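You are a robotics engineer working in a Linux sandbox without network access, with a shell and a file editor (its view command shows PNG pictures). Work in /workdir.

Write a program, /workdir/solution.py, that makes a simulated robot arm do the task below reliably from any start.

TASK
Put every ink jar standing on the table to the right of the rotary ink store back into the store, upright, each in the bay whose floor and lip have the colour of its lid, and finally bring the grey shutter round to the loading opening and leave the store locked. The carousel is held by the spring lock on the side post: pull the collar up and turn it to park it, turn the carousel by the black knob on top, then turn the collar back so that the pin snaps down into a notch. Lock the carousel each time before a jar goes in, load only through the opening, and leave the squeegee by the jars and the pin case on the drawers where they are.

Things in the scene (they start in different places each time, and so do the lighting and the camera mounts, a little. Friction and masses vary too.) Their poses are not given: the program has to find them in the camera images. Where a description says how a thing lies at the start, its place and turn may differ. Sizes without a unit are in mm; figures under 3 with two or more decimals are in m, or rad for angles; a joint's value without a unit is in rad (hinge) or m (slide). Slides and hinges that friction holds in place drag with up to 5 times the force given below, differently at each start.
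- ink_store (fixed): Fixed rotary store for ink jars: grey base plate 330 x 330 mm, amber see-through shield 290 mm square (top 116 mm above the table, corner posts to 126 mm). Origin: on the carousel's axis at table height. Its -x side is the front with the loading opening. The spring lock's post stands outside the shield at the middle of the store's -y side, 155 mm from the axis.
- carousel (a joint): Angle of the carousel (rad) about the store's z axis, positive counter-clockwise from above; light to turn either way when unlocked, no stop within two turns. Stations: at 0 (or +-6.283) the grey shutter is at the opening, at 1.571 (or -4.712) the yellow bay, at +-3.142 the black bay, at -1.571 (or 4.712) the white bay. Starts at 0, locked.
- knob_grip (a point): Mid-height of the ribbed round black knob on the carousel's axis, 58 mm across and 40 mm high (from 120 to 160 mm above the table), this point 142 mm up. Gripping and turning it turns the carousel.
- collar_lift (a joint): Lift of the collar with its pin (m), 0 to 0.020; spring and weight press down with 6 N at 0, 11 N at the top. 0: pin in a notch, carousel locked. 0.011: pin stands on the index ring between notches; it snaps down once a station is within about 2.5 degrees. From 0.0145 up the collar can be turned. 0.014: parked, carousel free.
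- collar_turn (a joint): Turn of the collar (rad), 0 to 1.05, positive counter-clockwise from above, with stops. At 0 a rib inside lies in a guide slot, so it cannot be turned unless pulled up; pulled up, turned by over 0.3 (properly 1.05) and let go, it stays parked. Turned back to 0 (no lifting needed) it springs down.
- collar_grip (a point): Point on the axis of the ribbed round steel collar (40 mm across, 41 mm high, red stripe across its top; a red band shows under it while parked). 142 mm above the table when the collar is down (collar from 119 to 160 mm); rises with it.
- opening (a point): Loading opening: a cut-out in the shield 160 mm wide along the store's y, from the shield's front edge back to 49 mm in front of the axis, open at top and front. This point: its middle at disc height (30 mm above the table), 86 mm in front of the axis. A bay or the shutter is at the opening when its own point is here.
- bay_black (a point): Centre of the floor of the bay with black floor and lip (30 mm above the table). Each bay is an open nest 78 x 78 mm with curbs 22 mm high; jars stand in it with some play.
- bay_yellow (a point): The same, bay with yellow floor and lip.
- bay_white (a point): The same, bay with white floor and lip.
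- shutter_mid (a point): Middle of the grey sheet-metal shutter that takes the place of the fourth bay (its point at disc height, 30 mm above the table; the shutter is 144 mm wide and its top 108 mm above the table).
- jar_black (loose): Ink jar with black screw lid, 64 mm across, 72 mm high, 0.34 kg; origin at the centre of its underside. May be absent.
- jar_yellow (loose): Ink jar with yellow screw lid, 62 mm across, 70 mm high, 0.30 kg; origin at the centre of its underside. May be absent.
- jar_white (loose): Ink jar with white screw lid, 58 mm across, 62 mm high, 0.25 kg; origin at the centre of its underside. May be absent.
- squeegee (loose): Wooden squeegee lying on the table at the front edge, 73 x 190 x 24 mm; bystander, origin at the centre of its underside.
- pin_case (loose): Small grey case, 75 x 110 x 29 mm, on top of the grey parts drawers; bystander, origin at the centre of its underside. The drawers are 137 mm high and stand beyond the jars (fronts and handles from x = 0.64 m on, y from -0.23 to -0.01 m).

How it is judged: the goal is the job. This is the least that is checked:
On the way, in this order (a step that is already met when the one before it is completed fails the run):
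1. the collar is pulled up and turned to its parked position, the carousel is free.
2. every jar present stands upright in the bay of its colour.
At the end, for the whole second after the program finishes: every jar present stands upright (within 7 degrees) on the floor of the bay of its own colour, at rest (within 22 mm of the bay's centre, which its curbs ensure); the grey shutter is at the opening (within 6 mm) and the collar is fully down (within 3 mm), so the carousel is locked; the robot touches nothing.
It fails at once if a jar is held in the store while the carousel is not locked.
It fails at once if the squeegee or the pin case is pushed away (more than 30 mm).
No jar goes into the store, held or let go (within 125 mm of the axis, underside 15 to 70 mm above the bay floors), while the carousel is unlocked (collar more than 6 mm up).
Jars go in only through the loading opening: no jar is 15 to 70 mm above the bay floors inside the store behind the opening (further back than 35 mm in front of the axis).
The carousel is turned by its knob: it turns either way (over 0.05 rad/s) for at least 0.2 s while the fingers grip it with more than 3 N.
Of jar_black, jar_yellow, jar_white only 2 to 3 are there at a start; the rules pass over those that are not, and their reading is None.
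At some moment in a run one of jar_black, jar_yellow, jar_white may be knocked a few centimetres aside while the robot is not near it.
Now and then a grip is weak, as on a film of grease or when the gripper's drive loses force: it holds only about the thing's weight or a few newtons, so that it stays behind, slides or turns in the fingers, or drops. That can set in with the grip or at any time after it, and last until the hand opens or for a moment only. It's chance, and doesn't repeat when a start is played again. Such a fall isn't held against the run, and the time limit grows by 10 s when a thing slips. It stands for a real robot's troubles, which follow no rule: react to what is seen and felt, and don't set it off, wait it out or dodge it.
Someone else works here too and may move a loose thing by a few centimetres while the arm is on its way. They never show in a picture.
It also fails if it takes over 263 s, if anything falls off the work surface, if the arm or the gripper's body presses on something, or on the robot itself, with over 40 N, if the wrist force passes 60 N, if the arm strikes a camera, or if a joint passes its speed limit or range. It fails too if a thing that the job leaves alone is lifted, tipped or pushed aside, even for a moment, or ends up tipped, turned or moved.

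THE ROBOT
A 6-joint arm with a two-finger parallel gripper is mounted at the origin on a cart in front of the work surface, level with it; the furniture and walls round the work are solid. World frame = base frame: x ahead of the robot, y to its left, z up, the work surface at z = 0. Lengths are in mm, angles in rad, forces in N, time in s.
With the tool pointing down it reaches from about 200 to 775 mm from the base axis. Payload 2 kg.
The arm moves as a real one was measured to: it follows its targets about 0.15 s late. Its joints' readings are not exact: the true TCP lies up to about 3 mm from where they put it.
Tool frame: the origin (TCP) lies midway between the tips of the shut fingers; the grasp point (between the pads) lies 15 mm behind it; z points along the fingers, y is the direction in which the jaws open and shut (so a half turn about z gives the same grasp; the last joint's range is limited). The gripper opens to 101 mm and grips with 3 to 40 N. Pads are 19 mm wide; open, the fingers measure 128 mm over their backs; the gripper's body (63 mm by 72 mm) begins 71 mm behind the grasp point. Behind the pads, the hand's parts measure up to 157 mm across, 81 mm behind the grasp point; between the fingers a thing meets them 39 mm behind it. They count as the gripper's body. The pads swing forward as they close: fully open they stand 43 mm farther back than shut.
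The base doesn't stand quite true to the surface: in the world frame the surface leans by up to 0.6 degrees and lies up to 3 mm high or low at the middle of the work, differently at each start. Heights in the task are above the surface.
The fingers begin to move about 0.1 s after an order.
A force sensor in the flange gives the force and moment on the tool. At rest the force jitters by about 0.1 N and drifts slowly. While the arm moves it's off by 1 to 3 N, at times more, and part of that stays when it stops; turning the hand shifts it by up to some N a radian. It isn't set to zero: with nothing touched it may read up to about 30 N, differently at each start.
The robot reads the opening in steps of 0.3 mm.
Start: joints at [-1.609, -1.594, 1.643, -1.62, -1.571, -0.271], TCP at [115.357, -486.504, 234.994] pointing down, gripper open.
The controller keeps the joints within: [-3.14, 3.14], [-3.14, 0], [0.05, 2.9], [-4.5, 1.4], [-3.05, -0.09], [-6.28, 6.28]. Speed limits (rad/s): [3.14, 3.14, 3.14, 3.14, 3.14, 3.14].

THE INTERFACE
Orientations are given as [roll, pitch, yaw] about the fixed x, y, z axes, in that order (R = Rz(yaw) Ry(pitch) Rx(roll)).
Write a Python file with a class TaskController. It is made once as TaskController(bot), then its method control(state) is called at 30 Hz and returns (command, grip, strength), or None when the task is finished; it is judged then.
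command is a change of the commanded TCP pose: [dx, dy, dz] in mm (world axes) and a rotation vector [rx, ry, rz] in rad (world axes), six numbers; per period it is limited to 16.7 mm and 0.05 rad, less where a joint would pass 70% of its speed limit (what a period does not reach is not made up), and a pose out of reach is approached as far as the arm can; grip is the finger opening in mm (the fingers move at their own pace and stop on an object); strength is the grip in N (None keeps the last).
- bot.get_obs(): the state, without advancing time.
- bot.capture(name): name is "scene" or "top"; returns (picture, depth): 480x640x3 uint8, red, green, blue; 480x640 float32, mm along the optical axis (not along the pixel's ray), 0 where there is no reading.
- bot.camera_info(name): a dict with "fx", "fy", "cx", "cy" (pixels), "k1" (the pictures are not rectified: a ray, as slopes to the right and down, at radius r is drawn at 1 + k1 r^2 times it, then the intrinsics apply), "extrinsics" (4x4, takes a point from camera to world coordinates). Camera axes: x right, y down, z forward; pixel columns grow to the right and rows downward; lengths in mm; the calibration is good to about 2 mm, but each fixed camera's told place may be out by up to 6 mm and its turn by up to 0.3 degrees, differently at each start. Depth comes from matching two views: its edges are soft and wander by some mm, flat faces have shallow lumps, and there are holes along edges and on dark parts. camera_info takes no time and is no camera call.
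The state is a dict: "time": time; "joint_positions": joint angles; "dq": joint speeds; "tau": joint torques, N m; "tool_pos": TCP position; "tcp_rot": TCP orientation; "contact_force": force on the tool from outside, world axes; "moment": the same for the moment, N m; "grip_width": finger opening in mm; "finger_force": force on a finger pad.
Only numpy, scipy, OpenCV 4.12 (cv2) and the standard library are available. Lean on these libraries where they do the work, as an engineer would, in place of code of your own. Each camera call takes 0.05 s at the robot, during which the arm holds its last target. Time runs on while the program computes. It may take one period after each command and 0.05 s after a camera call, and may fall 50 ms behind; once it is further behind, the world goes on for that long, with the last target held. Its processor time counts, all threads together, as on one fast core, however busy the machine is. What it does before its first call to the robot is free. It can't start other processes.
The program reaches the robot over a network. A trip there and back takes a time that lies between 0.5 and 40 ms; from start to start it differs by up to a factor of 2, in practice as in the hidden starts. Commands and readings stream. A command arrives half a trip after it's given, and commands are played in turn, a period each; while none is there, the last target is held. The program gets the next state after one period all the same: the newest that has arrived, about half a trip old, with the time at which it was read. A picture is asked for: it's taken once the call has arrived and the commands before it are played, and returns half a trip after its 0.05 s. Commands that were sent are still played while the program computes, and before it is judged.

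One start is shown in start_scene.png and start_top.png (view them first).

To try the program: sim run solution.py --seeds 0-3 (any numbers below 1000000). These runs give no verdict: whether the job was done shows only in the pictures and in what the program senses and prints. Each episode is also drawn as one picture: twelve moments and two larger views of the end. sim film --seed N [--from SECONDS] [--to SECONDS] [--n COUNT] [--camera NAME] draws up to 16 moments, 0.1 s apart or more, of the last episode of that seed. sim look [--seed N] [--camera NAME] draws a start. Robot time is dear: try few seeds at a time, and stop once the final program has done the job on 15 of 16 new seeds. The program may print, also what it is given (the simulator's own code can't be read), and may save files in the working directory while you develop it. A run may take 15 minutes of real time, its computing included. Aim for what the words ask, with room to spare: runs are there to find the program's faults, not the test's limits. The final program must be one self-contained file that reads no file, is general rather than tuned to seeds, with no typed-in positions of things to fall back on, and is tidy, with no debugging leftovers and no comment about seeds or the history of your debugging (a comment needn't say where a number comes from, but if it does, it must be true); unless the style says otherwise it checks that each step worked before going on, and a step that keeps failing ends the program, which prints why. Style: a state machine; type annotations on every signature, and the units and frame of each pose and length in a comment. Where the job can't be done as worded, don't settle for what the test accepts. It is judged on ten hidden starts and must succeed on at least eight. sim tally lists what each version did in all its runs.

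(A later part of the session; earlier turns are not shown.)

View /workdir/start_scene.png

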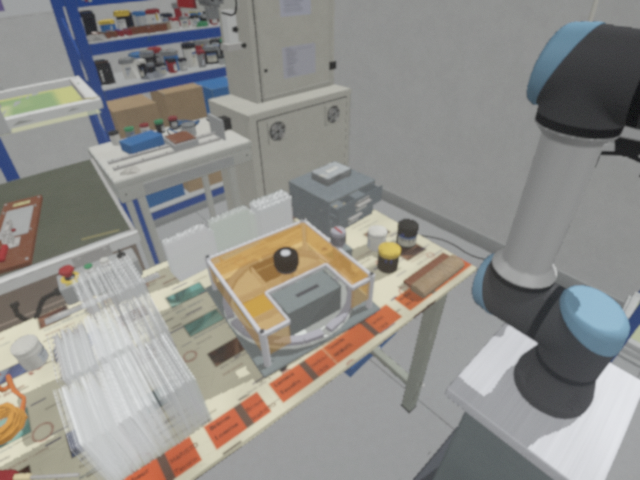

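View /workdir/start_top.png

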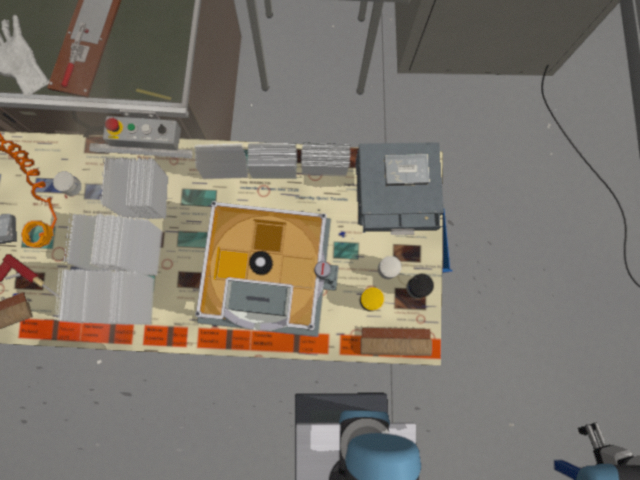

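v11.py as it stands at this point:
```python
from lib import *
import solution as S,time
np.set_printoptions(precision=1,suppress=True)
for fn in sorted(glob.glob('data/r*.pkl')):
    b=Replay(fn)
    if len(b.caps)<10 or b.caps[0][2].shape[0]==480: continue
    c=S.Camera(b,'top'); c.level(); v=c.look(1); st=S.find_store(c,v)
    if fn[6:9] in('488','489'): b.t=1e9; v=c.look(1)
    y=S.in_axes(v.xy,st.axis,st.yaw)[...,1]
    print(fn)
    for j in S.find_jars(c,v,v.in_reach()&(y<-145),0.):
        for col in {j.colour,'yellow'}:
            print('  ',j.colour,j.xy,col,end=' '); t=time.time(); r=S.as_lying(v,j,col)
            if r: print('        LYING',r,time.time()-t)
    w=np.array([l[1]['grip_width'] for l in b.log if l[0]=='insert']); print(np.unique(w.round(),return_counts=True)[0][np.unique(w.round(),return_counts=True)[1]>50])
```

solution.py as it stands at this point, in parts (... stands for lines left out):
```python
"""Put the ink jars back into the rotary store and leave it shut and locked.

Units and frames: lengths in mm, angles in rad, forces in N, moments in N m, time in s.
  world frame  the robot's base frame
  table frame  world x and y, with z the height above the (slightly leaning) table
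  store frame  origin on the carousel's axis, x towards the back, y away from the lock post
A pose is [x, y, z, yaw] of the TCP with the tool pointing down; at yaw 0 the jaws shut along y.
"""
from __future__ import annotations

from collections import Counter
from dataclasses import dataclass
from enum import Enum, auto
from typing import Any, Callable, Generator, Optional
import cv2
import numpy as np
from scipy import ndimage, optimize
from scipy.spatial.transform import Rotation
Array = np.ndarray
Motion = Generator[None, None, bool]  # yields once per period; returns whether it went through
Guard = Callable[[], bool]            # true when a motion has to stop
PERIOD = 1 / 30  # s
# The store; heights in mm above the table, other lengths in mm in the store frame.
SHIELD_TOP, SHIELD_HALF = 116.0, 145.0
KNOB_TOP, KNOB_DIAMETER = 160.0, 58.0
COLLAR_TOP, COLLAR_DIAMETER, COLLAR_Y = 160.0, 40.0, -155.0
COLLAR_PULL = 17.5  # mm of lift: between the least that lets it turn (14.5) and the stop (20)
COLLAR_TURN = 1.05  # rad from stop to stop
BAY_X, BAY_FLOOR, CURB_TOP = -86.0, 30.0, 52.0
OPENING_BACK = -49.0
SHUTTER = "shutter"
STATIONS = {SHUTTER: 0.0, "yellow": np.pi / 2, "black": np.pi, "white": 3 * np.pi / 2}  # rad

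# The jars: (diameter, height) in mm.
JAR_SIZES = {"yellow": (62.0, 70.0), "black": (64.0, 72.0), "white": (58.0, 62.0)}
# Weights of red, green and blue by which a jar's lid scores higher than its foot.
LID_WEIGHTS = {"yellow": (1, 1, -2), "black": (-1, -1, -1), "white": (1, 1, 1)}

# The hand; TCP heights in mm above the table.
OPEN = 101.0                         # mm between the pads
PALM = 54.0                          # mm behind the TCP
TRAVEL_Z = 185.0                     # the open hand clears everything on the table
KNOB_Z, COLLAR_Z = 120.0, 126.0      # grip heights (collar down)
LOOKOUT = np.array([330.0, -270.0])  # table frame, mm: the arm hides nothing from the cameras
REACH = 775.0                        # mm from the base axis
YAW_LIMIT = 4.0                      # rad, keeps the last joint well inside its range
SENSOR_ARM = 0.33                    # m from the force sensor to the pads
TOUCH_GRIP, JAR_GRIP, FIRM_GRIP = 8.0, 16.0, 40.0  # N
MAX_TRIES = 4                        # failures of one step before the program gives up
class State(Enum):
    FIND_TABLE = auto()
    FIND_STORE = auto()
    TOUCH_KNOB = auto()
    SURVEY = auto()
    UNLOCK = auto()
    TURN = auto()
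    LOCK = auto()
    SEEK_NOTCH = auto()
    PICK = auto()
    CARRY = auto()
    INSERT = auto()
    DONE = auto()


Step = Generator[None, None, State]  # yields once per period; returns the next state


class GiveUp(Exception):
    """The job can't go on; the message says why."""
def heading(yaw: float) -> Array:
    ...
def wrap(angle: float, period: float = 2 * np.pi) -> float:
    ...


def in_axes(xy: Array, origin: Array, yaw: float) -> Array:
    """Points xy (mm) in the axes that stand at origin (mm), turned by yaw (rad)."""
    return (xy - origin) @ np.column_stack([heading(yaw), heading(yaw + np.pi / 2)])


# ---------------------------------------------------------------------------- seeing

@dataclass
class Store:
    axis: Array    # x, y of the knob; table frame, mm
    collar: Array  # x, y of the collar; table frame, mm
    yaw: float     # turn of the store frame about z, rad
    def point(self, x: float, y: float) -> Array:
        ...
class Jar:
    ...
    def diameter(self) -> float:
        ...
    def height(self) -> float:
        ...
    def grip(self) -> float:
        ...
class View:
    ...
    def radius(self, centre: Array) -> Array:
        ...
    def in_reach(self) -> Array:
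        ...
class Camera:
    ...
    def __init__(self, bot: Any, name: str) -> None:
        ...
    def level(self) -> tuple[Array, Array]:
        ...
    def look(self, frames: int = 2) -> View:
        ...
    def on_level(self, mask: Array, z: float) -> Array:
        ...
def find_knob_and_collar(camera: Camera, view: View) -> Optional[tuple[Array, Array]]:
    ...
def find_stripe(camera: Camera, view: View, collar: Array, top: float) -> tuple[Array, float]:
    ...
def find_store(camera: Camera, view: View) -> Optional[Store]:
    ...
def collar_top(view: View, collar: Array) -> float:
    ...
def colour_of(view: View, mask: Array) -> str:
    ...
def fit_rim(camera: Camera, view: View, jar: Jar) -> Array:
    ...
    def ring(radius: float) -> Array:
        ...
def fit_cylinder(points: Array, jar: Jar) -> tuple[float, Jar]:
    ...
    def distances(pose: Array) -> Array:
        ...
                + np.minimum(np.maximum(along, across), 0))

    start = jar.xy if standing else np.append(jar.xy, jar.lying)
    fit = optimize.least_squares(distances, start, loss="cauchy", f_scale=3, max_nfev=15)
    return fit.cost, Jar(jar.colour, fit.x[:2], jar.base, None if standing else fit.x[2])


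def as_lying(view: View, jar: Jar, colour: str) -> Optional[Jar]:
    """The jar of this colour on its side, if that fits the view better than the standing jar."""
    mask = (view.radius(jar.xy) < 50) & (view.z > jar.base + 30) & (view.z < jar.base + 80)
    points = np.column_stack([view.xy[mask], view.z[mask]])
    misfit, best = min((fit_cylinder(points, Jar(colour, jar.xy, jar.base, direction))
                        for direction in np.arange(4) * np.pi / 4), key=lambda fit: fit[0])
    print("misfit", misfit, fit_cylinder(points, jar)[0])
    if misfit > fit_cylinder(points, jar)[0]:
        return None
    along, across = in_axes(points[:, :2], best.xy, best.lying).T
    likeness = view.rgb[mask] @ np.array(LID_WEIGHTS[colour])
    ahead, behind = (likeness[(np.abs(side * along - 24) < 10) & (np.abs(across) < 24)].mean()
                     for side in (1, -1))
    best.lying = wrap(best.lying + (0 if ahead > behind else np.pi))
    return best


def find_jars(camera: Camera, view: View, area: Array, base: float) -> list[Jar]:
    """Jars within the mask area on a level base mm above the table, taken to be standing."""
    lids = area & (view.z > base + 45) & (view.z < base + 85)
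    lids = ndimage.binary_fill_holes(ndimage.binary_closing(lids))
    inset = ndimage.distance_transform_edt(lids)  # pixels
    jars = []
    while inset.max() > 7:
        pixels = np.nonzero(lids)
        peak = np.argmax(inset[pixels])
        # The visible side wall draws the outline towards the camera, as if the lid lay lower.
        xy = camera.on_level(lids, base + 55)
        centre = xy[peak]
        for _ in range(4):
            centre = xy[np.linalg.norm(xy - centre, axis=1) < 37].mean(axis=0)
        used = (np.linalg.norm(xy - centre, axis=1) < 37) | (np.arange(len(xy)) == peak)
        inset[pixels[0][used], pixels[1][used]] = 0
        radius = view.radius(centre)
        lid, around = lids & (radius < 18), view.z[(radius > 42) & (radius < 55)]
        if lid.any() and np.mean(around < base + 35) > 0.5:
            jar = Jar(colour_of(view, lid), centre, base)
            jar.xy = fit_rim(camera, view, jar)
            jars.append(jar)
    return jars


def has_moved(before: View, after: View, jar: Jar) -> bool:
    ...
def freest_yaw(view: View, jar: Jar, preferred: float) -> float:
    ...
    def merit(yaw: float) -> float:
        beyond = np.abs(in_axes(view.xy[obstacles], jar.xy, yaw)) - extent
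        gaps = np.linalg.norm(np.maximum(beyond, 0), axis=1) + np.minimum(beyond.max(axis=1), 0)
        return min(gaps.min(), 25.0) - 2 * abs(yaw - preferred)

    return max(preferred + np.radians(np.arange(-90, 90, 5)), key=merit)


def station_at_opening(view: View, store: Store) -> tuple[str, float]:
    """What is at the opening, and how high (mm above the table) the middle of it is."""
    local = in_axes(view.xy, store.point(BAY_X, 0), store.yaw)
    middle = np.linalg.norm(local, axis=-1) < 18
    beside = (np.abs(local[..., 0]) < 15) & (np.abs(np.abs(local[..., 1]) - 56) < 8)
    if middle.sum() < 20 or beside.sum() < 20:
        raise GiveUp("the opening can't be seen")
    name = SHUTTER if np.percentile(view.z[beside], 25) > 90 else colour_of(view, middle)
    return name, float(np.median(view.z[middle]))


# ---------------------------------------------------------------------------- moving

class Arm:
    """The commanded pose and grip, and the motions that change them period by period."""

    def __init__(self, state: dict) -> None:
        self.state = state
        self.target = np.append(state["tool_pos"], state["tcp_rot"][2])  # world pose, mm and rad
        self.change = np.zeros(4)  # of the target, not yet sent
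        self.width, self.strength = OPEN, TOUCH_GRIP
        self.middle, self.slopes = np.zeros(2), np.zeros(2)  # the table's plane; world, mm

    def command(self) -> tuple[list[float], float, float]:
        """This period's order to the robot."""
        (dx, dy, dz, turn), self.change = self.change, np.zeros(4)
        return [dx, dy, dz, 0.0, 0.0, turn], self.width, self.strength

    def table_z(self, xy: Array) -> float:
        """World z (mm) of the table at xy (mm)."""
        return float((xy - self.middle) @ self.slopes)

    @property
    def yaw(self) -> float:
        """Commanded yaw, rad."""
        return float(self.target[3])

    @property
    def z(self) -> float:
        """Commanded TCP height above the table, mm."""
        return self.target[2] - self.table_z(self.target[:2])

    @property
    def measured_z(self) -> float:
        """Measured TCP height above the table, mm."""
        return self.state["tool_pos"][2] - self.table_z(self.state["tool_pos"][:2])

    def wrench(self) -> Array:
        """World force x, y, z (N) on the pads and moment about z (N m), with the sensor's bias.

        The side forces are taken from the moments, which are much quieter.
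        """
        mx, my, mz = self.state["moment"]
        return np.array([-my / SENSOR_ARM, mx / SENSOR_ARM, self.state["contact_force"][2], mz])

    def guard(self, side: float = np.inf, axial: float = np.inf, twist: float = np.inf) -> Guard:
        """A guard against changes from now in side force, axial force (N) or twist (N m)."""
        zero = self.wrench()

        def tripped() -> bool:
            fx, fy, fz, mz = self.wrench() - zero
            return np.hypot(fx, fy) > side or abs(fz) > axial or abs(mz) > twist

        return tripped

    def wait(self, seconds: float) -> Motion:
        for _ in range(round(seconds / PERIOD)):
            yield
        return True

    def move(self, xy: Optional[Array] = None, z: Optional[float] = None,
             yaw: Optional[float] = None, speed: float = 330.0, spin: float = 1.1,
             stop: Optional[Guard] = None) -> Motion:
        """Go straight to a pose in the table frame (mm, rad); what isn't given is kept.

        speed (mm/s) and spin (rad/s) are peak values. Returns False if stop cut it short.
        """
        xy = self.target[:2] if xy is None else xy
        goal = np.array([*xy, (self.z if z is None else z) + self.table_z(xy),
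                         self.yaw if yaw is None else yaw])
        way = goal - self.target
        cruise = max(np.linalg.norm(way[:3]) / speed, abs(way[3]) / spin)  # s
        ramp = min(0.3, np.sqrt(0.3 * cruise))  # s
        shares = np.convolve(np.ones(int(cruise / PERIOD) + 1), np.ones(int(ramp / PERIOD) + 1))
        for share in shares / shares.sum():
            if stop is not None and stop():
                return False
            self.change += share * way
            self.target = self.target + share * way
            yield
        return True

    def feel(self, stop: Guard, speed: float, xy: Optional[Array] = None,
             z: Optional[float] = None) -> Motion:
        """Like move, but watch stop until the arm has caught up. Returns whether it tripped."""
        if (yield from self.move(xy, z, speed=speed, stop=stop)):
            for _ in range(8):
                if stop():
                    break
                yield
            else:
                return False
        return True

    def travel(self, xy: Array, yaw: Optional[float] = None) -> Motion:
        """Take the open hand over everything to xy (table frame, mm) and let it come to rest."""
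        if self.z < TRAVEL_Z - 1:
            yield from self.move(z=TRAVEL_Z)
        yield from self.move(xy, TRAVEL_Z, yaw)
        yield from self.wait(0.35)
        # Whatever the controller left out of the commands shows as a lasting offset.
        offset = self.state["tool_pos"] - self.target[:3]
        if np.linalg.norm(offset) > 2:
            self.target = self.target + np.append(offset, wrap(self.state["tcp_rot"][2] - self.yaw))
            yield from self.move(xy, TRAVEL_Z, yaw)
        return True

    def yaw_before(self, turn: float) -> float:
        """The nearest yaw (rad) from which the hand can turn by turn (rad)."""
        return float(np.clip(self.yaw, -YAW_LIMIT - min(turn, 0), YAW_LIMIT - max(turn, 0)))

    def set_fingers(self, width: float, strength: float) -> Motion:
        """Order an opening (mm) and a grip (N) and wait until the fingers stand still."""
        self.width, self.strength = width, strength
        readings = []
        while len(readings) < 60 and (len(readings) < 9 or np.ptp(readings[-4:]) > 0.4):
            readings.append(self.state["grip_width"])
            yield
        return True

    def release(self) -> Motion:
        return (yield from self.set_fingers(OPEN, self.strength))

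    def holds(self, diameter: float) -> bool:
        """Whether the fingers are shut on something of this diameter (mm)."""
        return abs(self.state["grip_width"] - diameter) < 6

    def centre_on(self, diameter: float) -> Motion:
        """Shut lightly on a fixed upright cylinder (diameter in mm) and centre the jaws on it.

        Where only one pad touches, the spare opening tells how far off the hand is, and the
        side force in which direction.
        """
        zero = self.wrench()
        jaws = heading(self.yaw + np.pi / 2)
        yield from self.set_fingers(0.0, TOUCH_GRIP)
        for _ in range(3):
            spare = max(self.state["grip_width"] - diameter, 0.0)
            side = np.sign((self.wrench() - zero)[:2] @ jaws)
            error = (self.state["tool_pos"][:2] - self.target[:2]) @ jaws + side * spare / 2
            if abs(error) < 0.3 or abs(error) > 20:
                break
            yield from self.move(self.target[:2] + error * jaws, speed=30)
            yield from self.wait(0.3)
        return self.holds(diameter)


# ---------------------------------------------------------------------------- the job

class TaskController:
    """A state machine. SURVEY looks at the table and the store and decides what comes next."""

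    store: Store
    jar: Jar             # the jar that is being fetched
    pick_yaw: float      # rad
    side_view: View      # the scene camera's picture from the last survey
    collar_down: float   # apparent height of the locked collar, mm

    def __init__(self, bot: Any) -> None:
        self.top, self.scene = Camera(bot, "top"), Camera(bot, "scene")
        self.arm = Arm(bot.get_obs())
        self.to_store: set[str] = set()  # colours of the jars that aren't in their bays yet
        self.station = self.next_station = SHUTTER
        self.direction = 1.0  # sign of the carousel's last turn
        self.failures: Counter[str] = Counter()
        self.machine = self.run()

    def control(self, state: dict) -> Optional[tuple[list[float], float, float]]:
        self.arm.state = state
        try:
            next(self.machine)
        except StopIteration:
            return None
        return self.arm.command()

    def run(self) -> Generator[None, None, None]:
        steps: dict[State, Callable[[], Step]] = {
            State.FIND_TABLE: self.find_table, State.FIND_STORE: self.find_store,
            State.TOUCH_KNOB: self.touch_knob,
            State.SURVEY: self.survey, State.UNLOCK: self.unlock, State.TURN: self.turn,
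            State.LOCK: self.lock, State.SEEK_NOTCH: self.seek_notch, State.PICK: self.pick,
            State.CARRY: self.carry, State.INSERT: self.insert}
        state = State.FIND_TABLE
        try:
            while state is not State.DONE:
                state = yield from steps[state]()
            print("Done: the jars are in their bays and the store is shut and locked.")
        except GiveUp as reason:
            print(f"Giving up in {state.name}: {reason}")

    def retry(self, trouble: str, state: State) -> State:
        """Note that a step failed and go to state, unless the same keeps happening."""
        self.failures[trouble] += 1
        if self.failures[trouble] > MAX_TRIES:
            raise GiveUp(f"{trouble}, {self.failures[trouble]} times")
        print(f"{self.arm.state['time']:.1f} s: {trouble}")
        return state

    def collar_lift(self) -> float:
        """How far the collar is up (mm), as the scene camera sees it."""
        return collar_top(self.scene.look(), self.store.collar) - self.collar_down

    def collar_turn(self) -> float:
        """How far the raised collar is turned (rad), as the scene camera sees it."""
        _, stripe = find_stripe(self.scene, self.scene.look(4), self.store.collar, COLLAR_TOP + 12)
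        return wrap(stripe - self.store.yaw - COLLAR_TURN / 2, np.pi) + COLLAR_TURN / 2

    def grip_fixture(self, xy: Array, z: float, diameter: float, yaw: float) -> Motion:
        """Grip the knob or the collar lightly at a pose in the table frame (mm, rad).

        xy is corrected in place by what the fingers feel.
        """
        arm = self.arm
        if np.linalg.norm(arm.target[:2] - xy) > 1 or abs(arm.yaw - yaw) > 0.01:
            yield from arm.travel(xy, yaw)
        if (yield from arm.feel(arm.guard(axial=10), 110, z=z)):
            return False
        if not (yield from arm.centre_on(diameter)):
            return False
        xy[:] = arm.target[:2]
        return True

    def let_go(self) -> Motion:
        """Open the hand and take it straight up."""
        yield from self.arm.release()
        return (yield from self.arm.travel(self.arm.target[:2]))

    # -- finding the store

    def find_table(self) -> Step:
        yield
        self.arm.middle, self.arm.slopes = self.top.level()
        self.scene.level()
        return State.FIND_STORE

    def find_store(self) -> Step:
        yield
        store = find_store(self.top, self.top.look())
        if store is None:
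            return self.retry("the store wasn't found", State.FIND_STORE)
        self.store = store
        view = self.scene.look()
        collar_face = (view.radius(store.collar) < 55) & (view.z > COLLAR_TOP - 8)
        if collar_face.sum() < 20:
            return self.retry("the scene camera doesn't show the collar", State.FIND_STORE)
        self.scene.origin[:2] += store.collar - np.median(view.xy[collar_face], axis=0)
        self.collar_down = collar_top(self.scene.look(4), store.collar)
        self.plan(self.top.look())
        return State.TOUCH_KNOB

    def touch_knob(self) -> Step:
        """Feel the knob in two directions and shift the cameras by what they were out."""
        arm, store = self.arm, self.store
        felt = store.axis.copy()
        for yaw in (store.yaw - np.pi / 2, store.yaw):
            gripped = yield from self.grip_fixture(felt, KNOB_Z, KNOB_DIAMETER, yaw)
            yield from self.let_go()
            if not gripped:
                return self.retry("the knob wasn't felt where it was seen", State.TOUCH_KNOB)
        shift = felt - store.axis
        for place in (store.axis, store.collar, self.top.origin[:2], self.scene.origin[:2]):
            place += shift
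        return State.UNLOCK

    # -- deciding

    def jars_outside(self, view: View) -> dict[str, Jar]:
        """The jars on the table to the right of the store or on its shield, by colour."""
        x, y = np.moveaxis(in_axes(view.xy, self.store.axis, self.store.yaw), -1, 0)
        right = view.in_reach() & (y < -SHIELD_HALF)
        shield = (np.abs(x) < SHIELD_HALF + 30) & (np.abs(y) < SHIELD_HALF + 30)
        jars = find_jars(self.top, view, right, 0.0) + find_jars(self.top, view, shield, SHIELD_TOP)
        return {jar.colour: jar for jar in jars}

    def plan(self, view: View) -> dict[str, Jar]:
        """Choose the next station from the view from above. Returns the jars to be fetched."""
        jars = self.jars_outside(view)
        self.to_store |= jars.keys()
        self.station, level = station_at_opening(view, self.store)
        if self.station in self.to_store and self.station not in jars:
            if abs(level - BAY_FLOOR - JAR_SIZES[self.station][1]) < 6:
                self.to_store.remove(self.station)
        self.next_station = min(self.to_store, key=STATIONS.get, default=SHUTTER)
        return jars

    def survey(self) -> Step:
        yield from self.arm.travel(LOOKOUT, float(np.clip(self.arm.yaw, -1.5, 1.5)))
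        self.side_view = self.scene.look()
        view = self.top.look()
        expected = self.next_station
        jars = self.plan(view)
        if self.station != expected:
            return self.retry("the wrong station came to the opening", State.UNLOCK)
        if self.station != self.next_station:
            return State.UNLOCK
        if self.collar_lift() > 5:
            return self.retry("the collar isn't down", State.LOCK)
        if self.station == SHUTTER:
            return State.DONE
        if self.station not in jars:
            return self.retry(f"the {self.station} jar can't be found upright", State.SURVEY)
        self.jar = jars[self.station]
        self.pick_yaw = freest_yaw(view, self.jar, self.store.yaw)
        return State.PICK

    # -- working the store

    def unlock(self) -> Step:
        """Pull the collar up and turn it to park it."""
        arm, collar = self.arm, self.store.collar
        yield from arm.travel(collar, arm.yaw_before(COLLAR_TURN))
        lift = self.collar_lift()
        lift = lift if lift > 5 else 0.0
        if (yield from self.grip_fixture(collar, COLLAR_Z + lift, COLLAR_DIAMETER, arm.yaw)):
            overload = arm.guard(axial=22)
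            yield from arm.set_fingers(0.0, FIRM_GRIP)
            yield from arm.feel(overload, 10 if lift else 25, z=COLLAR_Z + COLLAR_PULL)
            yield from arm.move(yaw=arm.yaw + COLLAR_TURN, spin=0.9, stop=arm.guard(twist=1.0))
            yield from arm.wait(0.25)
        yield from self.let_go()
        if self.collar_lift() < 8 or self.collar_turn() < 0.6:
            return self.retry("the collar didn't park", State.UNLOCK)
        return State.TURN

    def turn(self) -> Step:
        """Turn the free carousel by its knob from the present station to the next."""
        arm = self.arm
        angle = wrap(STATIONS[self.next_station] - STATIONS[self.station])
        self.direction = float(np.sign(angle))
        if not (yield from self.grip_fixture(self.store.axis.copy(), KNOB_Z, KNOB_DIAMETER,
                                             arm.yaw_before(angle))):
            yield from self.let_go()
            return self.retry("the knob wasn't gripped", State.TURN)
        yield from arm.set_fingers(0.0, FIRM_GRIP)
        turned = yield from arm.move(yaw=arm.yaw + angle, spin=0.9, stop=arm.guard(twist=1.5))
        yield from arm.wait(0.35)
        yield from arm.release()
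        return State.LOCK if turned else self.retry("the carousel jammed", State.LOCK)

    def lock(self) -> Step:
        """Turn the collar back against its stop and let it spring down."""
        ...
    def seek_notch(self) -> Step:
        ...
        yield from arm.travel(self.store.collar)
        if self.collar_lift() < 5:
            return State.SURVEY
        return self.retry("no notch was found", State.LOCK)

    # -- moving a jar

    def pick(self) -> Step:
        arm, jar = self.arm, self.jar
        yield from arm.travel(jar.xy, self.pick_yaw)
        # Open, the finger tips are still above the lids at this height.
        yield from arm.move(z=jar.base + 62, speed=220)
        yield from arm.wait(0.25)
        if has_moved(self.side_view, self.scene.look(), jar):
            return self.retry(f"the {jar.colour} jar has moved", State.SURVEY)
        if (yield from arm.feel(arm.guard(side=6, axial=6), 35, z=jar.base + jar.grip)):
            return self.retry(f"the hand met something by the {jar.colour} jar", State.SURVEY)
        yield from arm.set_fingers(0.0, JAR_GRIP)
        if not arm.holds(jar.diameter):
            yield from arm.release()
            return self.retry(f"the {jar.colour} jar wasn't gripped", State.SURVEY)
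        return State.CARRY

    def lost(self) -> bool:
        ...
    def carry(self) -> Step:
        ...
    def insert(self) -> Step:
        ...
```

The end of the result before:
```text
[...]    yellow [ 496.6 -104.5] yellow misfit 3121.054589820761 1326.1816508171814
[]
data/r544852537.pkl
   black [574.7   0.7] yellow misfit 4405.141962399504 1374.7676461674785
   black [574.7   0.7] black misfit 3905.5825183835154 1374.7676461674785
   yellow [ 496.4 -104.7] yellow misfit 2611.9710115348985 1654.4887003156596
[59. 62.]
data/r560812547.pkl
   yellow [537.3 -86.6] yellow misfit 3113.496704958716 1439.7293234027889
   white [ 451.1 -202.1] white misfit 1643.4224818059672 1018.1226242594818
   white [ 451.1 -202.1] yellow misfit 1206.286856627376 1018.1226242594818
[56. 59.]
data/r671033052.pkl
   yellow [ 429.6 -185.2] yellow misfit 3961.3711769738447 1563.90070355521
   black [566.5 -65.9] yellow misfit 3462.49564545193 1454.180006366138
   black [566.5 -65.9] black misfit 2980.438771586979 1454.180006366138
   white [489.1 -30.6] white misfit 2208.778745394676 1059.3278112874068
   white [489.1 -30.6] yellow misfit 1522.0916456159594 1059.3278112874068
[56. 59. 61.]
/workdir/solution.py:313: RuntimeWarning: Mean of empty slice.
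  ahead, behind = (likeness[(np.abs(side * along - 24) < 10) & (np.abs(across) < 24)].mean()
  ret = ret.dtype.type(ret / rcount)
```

```bash
cd /workdir; python3 - <<'E'
s=open('solution.py').read()
def rep(a,b):
    global s
    assert s.count(a)==1,a
    s=s.replace(a,b)
def between(a,b,new):
    global s
    i=s.index(a); j=s.index(b,i) if b else len(s)
    s=s[:i]+new+s[j:]
rep("A pose is [x, y, z, yaw] of the TCP with the tool pointing down; at yaw 0 the jaws shut along y.",
"A pose is [x, y, z, yaw, tilt] of the TCP. At yaw 0 the jaws shut along y. At tilt 0 the tool\npoints down; tilt swings it about the jaws' line, at yaw 0 towards x.")
between("def as_lying","def find_jars",'''def as_lying(views: tuple[View, View], jar: Jar, colour: str) -> Optional[Jar]:
    """The jar of this colour on its side, if that fits the views clearly better than jar does."""
    masks = [(view.radius(jar.xy) < 50) & (view.z > jar.base + 30) & (view.z < jar.base + 80)
             for view in views]
    points = np.vstack([np.column_stack([view.xy[mask], view.z[mask]])
                        for view, mask in zip(views, masks)])
    misfit, best = min((fit_cylinder(points, Jar(colour, jar.xy, jar.base, direction))
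                        for direction in np.arange(4) * np.pi / 4), key=lambda fit: fit[0])
    print("misfit", misfit/ fit_cylinder(points, jar)[0])
    if misfit > 0.85 * fit_cylinder(points, jar)[0]:
        return None
    # The lid is at the end towards which the colour grows more like a lid's.
    likeness = np.vstack([view.rgb[mask] for view, mask in zip(views, masks)]) @ LID_WEIGHTS[colour]
    along = (points[:, :2] - best.xy) @ heading(best.lying)
    from_above = slice(masks[0].sum())
    if np.cov(along[from_above], likeness[from_above])[0, 1] < 0:
        best.lying += np.pi
    best.lying = wrap(best.lying)
    return best


''')
rep('''    likeness = np.vstack([view.rgb[mask] for view, mask in zip(views, masks)]) @ LID_WEIGHTS[colour]
    along = (points[:, :2] - best.xy) @ heading(best.lying)
    from_above = slice(masks[0].sum())
    if np.cov(along[from_above], likeness[from_above])[0, 1] < 0:
''','''    along, across = np.moveaxis(in_axes(views[0].xy, best.xy, best.lying), -1, 0)
    crest = masks[0] & (np.abs(along) < best.height / 2 - 3) & (np.abs(across) < 24)
    if np.cov(along[crest], views[0].rgb[crest] @ LID_WEIGHTS[colour])[0, 1] < 0:
''')
rep('''fits the views clearly better than jar does."""''','''fits clearly better than jar does.

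    views are from above and from the side.
    """''')
# arm with tilt
between('''        self.target = np.append(state["tool_pos"]''',"        self.width, self.strength = OPEN",'''        # World poses (mm, rad): where the robot is to go, and where it has been sent so far.
        self.target = self.sent = np.array([*state["tool_pos"], state["tcp_rot"][2], 0.0])
''')
between('''        (dx, dy, dz, turn), self.change''',"    def table_z",'''        new, old = (Rotation.from_euler("xyz", [np.pi, -tilt, yaw])
                    for *_, yaw, tilt in (self.target, self.sent))
        change = [*(self.target - self.sent)[:3], *(new * old.inv()).as_rotvec()]
        self.sent = self.target
        return change, self.width, self.strength

''')
rep('''             yaw: Optional[float] = None, speed: float = 330.0, spin: float = 1.1,
             stop: Optional[Guard] = None) -> Motion:''','''             yaw: Optional[float] = None, tilt: Optional[float] = None,
             speed: float = 330.0, spin: float = 1.1, stop: Optional[Guard] = None) -> Motion:''')
rep("self.yaw if yaw is None else yaw])","self.yaw if yaw is None else yaw,\n                         self.target[4] if tilt is None else tilt])")
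rep("abs(way[3]) / spin)","np.linalg.norm(way[3:]) / spin)")
rep("            self.change += share * way\n","")
rep('''            self.target = self.target + np.append(offset, wrap(self.state["tcp_rot"][2] - self.yaw))
''','''            turn = wrap(self.state["tcp_rot"][2] - self.yaw)
            self.target = self.sent = self.target + [*offset, turn, 0.0]
''')
rep('''    def travel(self''','''    def lower(self, z: float, overrun: float = 0.0) -> Motion:
        """Go down to z (mm above the table), the last of the way slowly, and up to overrun (mm)
        further. Returns whether something was met; the hand then rests lightly on it.
        """
        met = self.guard(side=8, axial=5)
        if (yield from self.move(z=z + 8, speed=28, stop=met)):
            if not (yield from self.feel(met, 11, z=z - overrun)):
                return False
        yield from self.move(z=self.measured_z, speed=60)
        return True

    def travel(self''')
rep('''        if (yield from arm.feel(arm.guard(axial=10), 110, z=z)):
            return False
''','''        yield from arm.move(z=z, speed=150)
        yield from arm.wait(0.15)
''')
rep('''        if np.linalg.norm(arm.target[:2] - xy) > 1 or abs(arm.yaw - yaw) > 0.01:
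            yield from arm.travel(xy, yaw)
''','''        if np.linalg.norm(arm.target[:2] - xy) > 1 or abs(arm.yaw - yaw) > 0.01:
            yield from arm.travel(xy, yaw)
''')
rep('''            gripped = yield from self.grip_fixture(felt, KNOB_Z, KNOB_DIAMETER, yaw)
            yield from self.let_go()
''','''            gripped = yield from self.grip_fixture(felt, KNOB_Z, KNOB_DIAMETER, yaw)
            yield from arm.release()
''')
rep("    INSERT = auto()\n","    INSERT = auto()\n    STAND_UP = auto()\n")
between("        steps: dict[State","        state = State.FIND_TABLE",'''        steps: dict[State, Callable[[], Step]] = {
            State.FIND_TABLE: self.find_table, State.FIND_STORE: self.find_store,
            State.TOUCH_KNOB: self.touch_knob, State.SURVEY: self.survey,
            State.UNLOCK: self.unlock, State.TURN: self.turn, State.LOCK: self.lock,
            State.SEEK_NOTCH: self.seek_notch, State.PICK: self.pick, State.CARRY: self.carry,
            State.INSERT: self.insert, State.STAND_UP: self.stand_up}
''')
rep('''        self.direction = 1.0 ''','''        self.dropped = False  # whether the jar being fetched has fallen
        self.direction = 1.0 ''')
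rep('''        self.collar_down = collar_top(self.scene.look(4), store.collar)
        self.plan(self.top.look())
''','''        self.side_view = self.scene.look(4)
        self.collar_down = collar_top(self.side_view, store.collar)
        self.plan(self.top.look())
        if not self.to_store:
            return self.retry("no jar was found", State.FIND_STORE)
''')
between("    def jars_outside","    # -- working the store",'''    def jars_outside(self, view: View) -> dict[str, Jar]:
        """The jars on the table to the right of the store or on its shield, by colour."""
        x, y = np.moveaxis(in_axes(view.xy, self.store.axis, self.store.yaw), -1, 0)
        right = view.in_reach() & (y < -SHIELD_HALF)
        shield = (np.abs(x) < SHIELD_HALF + 30) & (np.abs(y) < SHIELD_HALF + 30)
        jars = find_jars(self.top, view, right, 0.0) + find_jars(self.top, view, shield, SHIELD_TOP)
        if self.dropped:
            jars = [as_lying((view, self.side_view), jar, self.jar.colour) or jar for jar in jars]
        return {jar.colour: jar for jar in jars}

    def jar_in_opening(self, view: View) -> Optional[Jar]:
        """The jar that is being fetched, if it is in the opening, however it rests there."""
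        x, y = np.moveaxis(in_axes(view.xy, self.store.axis, self.store.yaw), -1, 0)
        inside = (x > -SHIELD_HALF - 30) & (x < OPENING_BACK - 8) & (np.abs(y) < 70)
        body = ndimage.binary_opening(inside & (view.z > CURB_TOP + 20), iterations=2)
        if body.sum() < 150:
            return None
        jar = Jar(self.jar.colour, view.xy[body].mean(axis=0), BAY_FLOOR)
        jar.xy = fit_rim(self.top, view, jar)
        lying = as_lying((view, self.side_view), jar, jar.colour) if self.dropped else None
        jar.base = np.median(view.z[body & (view.radius(jar.xy) < 20)]) - jar.height
        print("in opening", in_axes(jar.xy, self.store.axis, self.store.yaw), jar.base, lying)
        return lying or jar

    def is_seated(self, jar: Jar) -> bool:
        """Whether a jar in the opening stands on the bay's floor, between its curbs."""
        off_centre = np.abs(in_axes(jar.xy, self.store.point(BAY_X, 0), self.store.yaw)).max()
        return jar.lying is None and off_centre < 14 and abs(jar.base - BAY_FLOOR) < 6

    def plan(self, view: View) -> dict[str, Jar]:
        """Choose the next station from the view from above. Returns the jars to be fetched."""
        jars = self.jars_outside(view)
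        if self.loading and self.station not in jars:
            jar = self.jar_in_opening(view)
            if jar is not None and self.is_seated(jar):
                self.to_store.remove(self.station)
                self.loading = self.dropped = False
            elif jar is not None:
                jars[jar.colour] = jar
        self.to_store |= jars.keys()
        self.next_station = min(
            self.to_store, default=SHUTTER,
            key=lambda bay: (STATIONS[bay] - STATIONS[self.station]) % (2 * np.pi))
        return jars

    def survey(self) -> Step:
        """Look at everything with the arm out of the way, check the last steps and go on."""
        yield from self.arm.travel(LOOKOUT, float(np.clip(self.arm.yaw, -1.5, 1.5)))
        self.side_view, view = self.scene.look(), self.top.look()
        if collar_top(self.side_view, self.store.collar) - self.collar_down > 5:
            return self.retry("the collar isn't down", State.LOCK)
        if not self.loading:
            self.station = station_at_opening(view, self.store)
            if self.station != self.next_station:
                self.retry("the wrong station came to the opening", State.SURVEY)
        jars = self.plan(view)
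        if self.station != self.next_station:
            return State.UNLOCK
        if self.station == SHUTTER:
            return State.DONE
        if self.station not in jars:
            return self.retry(f"the {self.station} jar can't be found", State.SURVEY)
        self.jar, self.loading = jars[self.station], True
        if self.jar.lying is not None:
            self.pick_yaw = self.jar.lying
        else:
            self.pick_yaw = freest_yaw(view, self.jar, self.store.yaw)
        return State.PICK

''')
rep('''        self.dropped = False  # whether the jar being fetched has fallen
''','''        self.loading = False  # whether the jar for the bay at the opening is being fetched
        self.dropped = False  # whether that jar has fallen
''')
between("def station_at_opening","# ------------------------------------------------------------------",'''def station_at_opening(view: View, store: Store) -> str:
    """The shutter, or the colour of the bay, that the view from above shows in the opening."""
    local = in_axes(view.xy, store.point(BAY_X, 0), store.yaw)
    middle = np.linalg.norm(local, axis=-1) < 18
    beside = (np.abs(local[..., 0]) < 15) & (np.abs(np.abs(local[..., 1]) - 56) < 8)
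    if middle.sum() < 20 or beside.sum() < 20:
        raise GiveUp("the opening can't be seen")
    return SHUTTER if np.percentile(view.z[beside], 25) > 90 else colour_of(view, middle)


''')
between("    def pick(self)",None,'''    def is_weak(self) -> bool:
        """Whether the pads press on the jar with much less than was ordered."""
        return self.arm.state["finger_force"] < JAR_GRIP / 2

    def is_lost(self) -> bool:
        """Guard for carrying: whether the jar has left the hand. Tightens a grip that is weak."""
        if self.is_weak():
            self.arm.strength = FIRM_GRIP
        return not self.arm.holds(self.jar.diameter)

    def after_drop(self) -> Step:
        self.dropped = True
        yield from self.arm.release()
        return self.retry(f"the {self.jar.colour} jar slipped out", State.SURVEY)

    def pick(self) -> Step:
        """Grip the jar from above and lift it higher than the shield."""
        arm, jar = self.arm, self.jar
        if jar.base > BAY_FLOOR + 40:
            yield from arm.move(z=jar.base + 100)
        yield from arm.move(jar.xy, yaw=self.pick_yaw)
        # At this height the tips of the open fingers are still above the lids.
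        yield from arm.move(z=jar.base + 55, speed=220)
        yield from arm.wait(0.25)
        if has_moved(self.side_view, self.scene.look(), jar):
            return self.retry(f"the {jar.colour} jar has moved", State.SURVEY)
        z = jar.base + jar.grip
        if (yield from arm.lower(z)) and arm.z > z + 8:
            return self.retry(f"the hand met something by the {jar.colour} jar", State.SURVEY)
        yield from arm.set_fingers(0.0, JAR_GRIP)
        if not arm.holds(jar.diameter) or self.is_weak():
            yield from arm.release()
            return self.retry(f"the {jar.colour} jar wasn't gripped firmly", State.SURVEY)
        if not (yield from arm.move(z=SHIELD_TOP + 30 + jar.grip, speed=180, stop=self.is_weak)):
            yield from arm.move(z=z + 10, speed=150, stop=lambda: not arm.holds(jar.diameter))
            if arm.holds(jar.diameter):
                yield from arm.lower(z)
            return (yield from self.after_drop())
        in_opening = 0 < jar.base < SHIELD_TOP
        return State.STAND_UP if in_opening or jar.lying is not None else State.CARRY

    def carry(self) -> Step:
        """Take the jar round the front of the collar to above the opening."""
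        arm, store = self.arm, self.store
        way = [store.point(ENTRY_X, 0)]
        if self.jar.base == 0:
            way.insert(0, store.point(ENTRY_X, -SHIELD_HALF - 85))
        for xy in way:
            if not (yield from arm.move(xy, yaw=store.yaw, speed=240, stop=self.is_lost)):
                return (yield from self.after_drop())
        return State.INSERT

    def insert(self) -> Step:
        """Lower the jar into the opening, centre it by the opening's back edge, set it down."""
        arm, jar, store = self.arm, self.jar, self.store
        # The fast part ends high enough for a jar that has slid to the tips of the fingers.
        yield from arm.move(z=CURB_TOP + 32 + jar.grip, speed=120, stop=self.is_lost)
        yield from arm.wait(0.15)
        if self.is_lost():
            return (yield from self.after_drop())
        if (yield from arm.feel(arm.guard(axial=5), 28, z=CURB_TOP + 12 + jar.grip)):
            yield from arm.move(z=arm.measured_z + 10, speed=40)
            yield from arm.wait(0.3)
        at_edge = OPENING_BACK - jar.diameter / 2  # the jar's x there; store frame, mm
        x = BAY_X
        if (yield from arm.feel(arm.guard(side=2.5), 12, xy=store.point(at_edge + 8, 0))):
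            felt = in_axes(arm.state["tool_pos"][:2], store.axis, store.yaw)[0]
            x += felt - at_edge - 1
            print("edge error", felt - at_edge)
        yield from arm.move(store.point(x, 0), speed=40)
        yield from arm.wait(0.3)
        if self.is_lost():
            return (yield from self.after_drop())
        landed = yield from arm.lower(BAY_FLOOR + jar.grip, overrun=8)
        print("landed", arm.z - jar.grip - BAY_FLOOR)
        if not landed or self.is_lost():
            return (yield from self.after_drop())
        yield from arm.release()
        return State.SURVEY

    def stand_up(self) -> Step:
        """Stand a fallen or leaning jar on the shield, from where it is then fetched anew."""
        arm, jar, store = self.arm, self.jar, self.store
        spot = store.point(*STAND_SPOT)
        if jar.lying is None:
            tilt, z = 0.0, SHIELD_TOP + jar.grip + 8
        else:
            # The jar is left just short of upright, so that the hand stays clear of the shield.
            tilt = STAND_TILT
            z = (SHIELD_TOP + jar.height / 2 * np.sin(tilt) + jar.grip * np.cos(tilt))
        arm.strength = FIRM_GRIP if tilt else JAR_GRIP
        for xy, yaw, swing in ((None, None, 0.0), (spot, store.yaw, 0.0), (spot, store.yaw, tilt)):
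            if not (yield from arm.move(xy, TRAVEL_Z + 20, yaw, swing, speed=240,
                                        spin=0.7 if swing else 1.1, stop=self.is_lost)):
                break
        else:
            yield from arm.move(z=z + 25, speed=80)
            yield from arm.wait(0.2)
            yield from arm.lower(z, overrun=15)
            print("stood", arm.z - z)
        yield from arm.release()
        tilt = arm.target[4]
        yield from arm.move(arm.target[:2] - 50 * np.sin(tilt) * heading(arm.yaw),
                            arm.z + 50 * np.cos(tilt), speed=80)
        yield from arm.move(z=TRAVEL_Z + 45)
        yield from arm.move(tilt=0.0, spin=0.7)
        self.dropped = True
        return self.retry(f"the {jar.colour} jar had to be stood up", State.SURVEY)
''')
rep("OPENING_BACK = -49.0\n",'''OPENING_BACK = -49.0
ENTRY_X = BAY_X - 4.0       # a jar comes down here, away from the opening's back edge
STAND_SPOT = (15.0, 95.0)   # x, y of a free place on the shield for standing a jar up
STAND_TILT = 1.36           # rad by which a lying jar is swung up
''')
rep('''        if self.z < TRAVEL_Z - 1:
            yield from self.move(z=TRAVEL_Z)
        yield from self.move(xy, TRAVEL_Z, yaw)
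''','''        if self.z < TRAVEL_Z - 1:
            yield from self.move(z=TRAVEL_Z)
        yield from self.move(xy, yaw=yaw)
''')
rep("yield from self.move(xy, TRAVEL_Z, yaw)","yield from self.move(xy, z, yaw)")
rep('''        if self.z < TRAVEL_Z - 1:
            yield from self.move(z=TRAVEL_Z)
        yield from self.move(xy, yaw=yaw)
''','''        if self.z < z - 1:
            yield from self.move(z=z)
        yield from self.move(xy, z, yaw)
''')
rep('''yaw: Optional[float] = None) -> Motion:
        """Take the open hand over everything to xy (table frame, mm) and let it come to rest."""''','''yaw: Optional[float] = None, z: float = TRAVEL_Z) -> Motion:
        """Rise to z, go over to xy and yaw (table frame; mm, rad) and come to rest."""''')
rep("float(np.clip(self.arm.yaw, -1.5, 1.5)))","float(np.clip(self.arm.yaw, -1.5, 1.5)),\n                                   HIGH_Z if self.dropped else TRAVEL_Z)")
rep('''        if jar.base > BAY_FLOOR + 40:
            yield from arm.move(z=jar.base + 100)
''','')
rep("yield from arm.move(z=TRAVEL_Z + 45)","yield from arm.move(z=HIGH_Z)")
rep("KNOB_Z, COLLAR_Z =","HIGH_Z = 230.0                       # it also clears a jar on the shield\nKNOB_Z, COLLAR_Z =")
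rep("arm.move(z=SHIELD_TOP + 30 + jar.grip, speed=180","arm.move(z=SHIELD_TOP + 30 + jar.grip, speed=180")
open('solution.py','w').write(s)
E
sed -i 's/v=c.look(1); st=S.find_store(c,v)/v=c.look(1); st=S.find_store(c,v); sc=S.Camera(b,"scene"); sc.level(); sv=sc.look(1); f=(sv.radius(st.collar)<55)\&(sv.z>152); sc.origin[:2]+=st.collar-np.median(sv.xy[f],axis=0)/; s/S.as_lying(v,j,col)/S.as_lying((v,sc.look(1)),j,col)/; /grip_width/d' v11.py; python3 v11.py | awk '{printf "%s\n",$0}' | cut -c1-120
```

```text
data/r13036822.pkl
   black [ 439.6 -197.2] black misfit 2.254533367736517
   black [ 439.6 -197.2] yellow misfit 2.499521115186742
   yellow [ 532.8 -154.7] yellow misfit 1.91222543748243
   white [445.5  17.9] white misfit 2.0763905948331747
   white [445.5  17.9] yellow misfit 1.3089199124613398
data/r134732062.pkl
   black [518.5  -1.6] black misfit 2.2228409640569953
   black [518.5  -1.6] yellow misfit 2.581749511380446
   yellow [594.1 -71.4] yellow misfit 2.1216043314743227
   white [ 529.6 -172.9] white misfit 1.7014772861985274
   white [ 529.6 -172.9] yellow misfit 1.2512378949371639
data/r13893400.pkl
   black [556.6 -86.8] black misfit 2.192927215430661
   black [556.6 -86.8] yellow misfit 2.5113889550796706
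   yellow [571.2  65.3] yellow misfit 2.4946365831809083
   white [ 464. -126.] white misfit 2.391563968764062
   white [ 464. -126.] yellow misfit 1.5180951398316787
data/r14789663.pkl
   black [433.8 -12.6] black misfit 2.616006727728581
   black [433.8 -12.6] yellow misfit 2.9443468515057845
   yellow [ 433.8 -198.4] yellow misfit 2.228370554034717
   white [550.9 -82.3] white misfit 1.8138681292859797
   white [550.9 -82.3] yellow misfit 1.2031622101840271
data/r488943582.pkl
   black [ 419.3 -174.1] black misfit 0.5726894077891045
        LYING Jar(colour='black', xy=array([ 419.5, -183.6]), base=0.0, lying=np.float64(-0.34022870480497414)) 0.091836
   black [ 419.3 -174.1] yellow misfit 0.6094828125282459
        LYING Jar(colour='yellow', xy=array([ 419. , -181.8]), base=0.0, lying=np.float64(2.826379622907316)) 0.08539223
   black [566.3 -66.3] black misfit 1.5853695624816526
   black [566.3 -66.3] yellow misfit 1.8682851005235495
   white [535.9 -17.6] white misfit 1.6496515869535586
   white [535.9 -17.6] yellow misfit 1.173158960220898
data/r489082130.pkl
   black [ 508.8 -189.9] black misfit 2.441726973270706
   black [ 508.8 -189.9] yellow misfit 2.7831288782729975
   black [461.3 -99.7] black misfit 0.5469344937476189
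        LYING Jar(colour='black', xy=array([ 462.2, -112.8]), base=0.0, lying=np.float64(-0.32612183589966737)) 0.083126
   black [461.3 -99.7] yellow misfit 0.4653552955184896
        LYING Jar(colour='yellow', xy=array([ 461.9, -109.7]), base=0.0, lying=np.float64(2.789752854211873)) 0.08107900
data/r489107600.pkl
   black [ 449.4 -204.5] black misfit 1.8021777135165264
   black [ 449.4 -204.5] yellow misfit 2.063101337361428
   white [529.6 -81.8] white misfit 1.518117156925034
   white [529.6 -81.8] yellow misfit 1.1484260836018123
data/r492616208.pkl
   black [574.8   0.5] black misfit 2.5724308253458754
   black [574.8   0.5] yellow misfit 2.9060699046908693
   yellow [ 496.6 -104.5] yellow misfit 2.8126907884408454
data/r544852537.pkl
   black [574.7   0.7] black misfit 2.527762247700435
   black [574.7   0.7] yellow misfit 2.8460716617043325
   yellow [ 496.4 -104.7] yellow misfit 1.9400479105398183
data/r560812547.pkl
   yellow [537.3 -86.6] yellow misfit 1.8287916027329547
   white [ 451.1 -202.1] white misfit 1.4002976890533685
   white [ 451.1 -202.1] yellow misfit 1.070790350876838
data/r671033052.pkl
   yellow [ 429.6 -185.2] yellow misfit 2.3741661441754753
   black [566.5 -65.9] black misfit 2.161529576018255
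   black [566.5 -65.9] yellow misfit 2.4939014049507477
   white [489.1 -30.6] white misfit 2.1983495289670603
   white [489.1 -30.6] yellow misfit 1.3736941723606673
```

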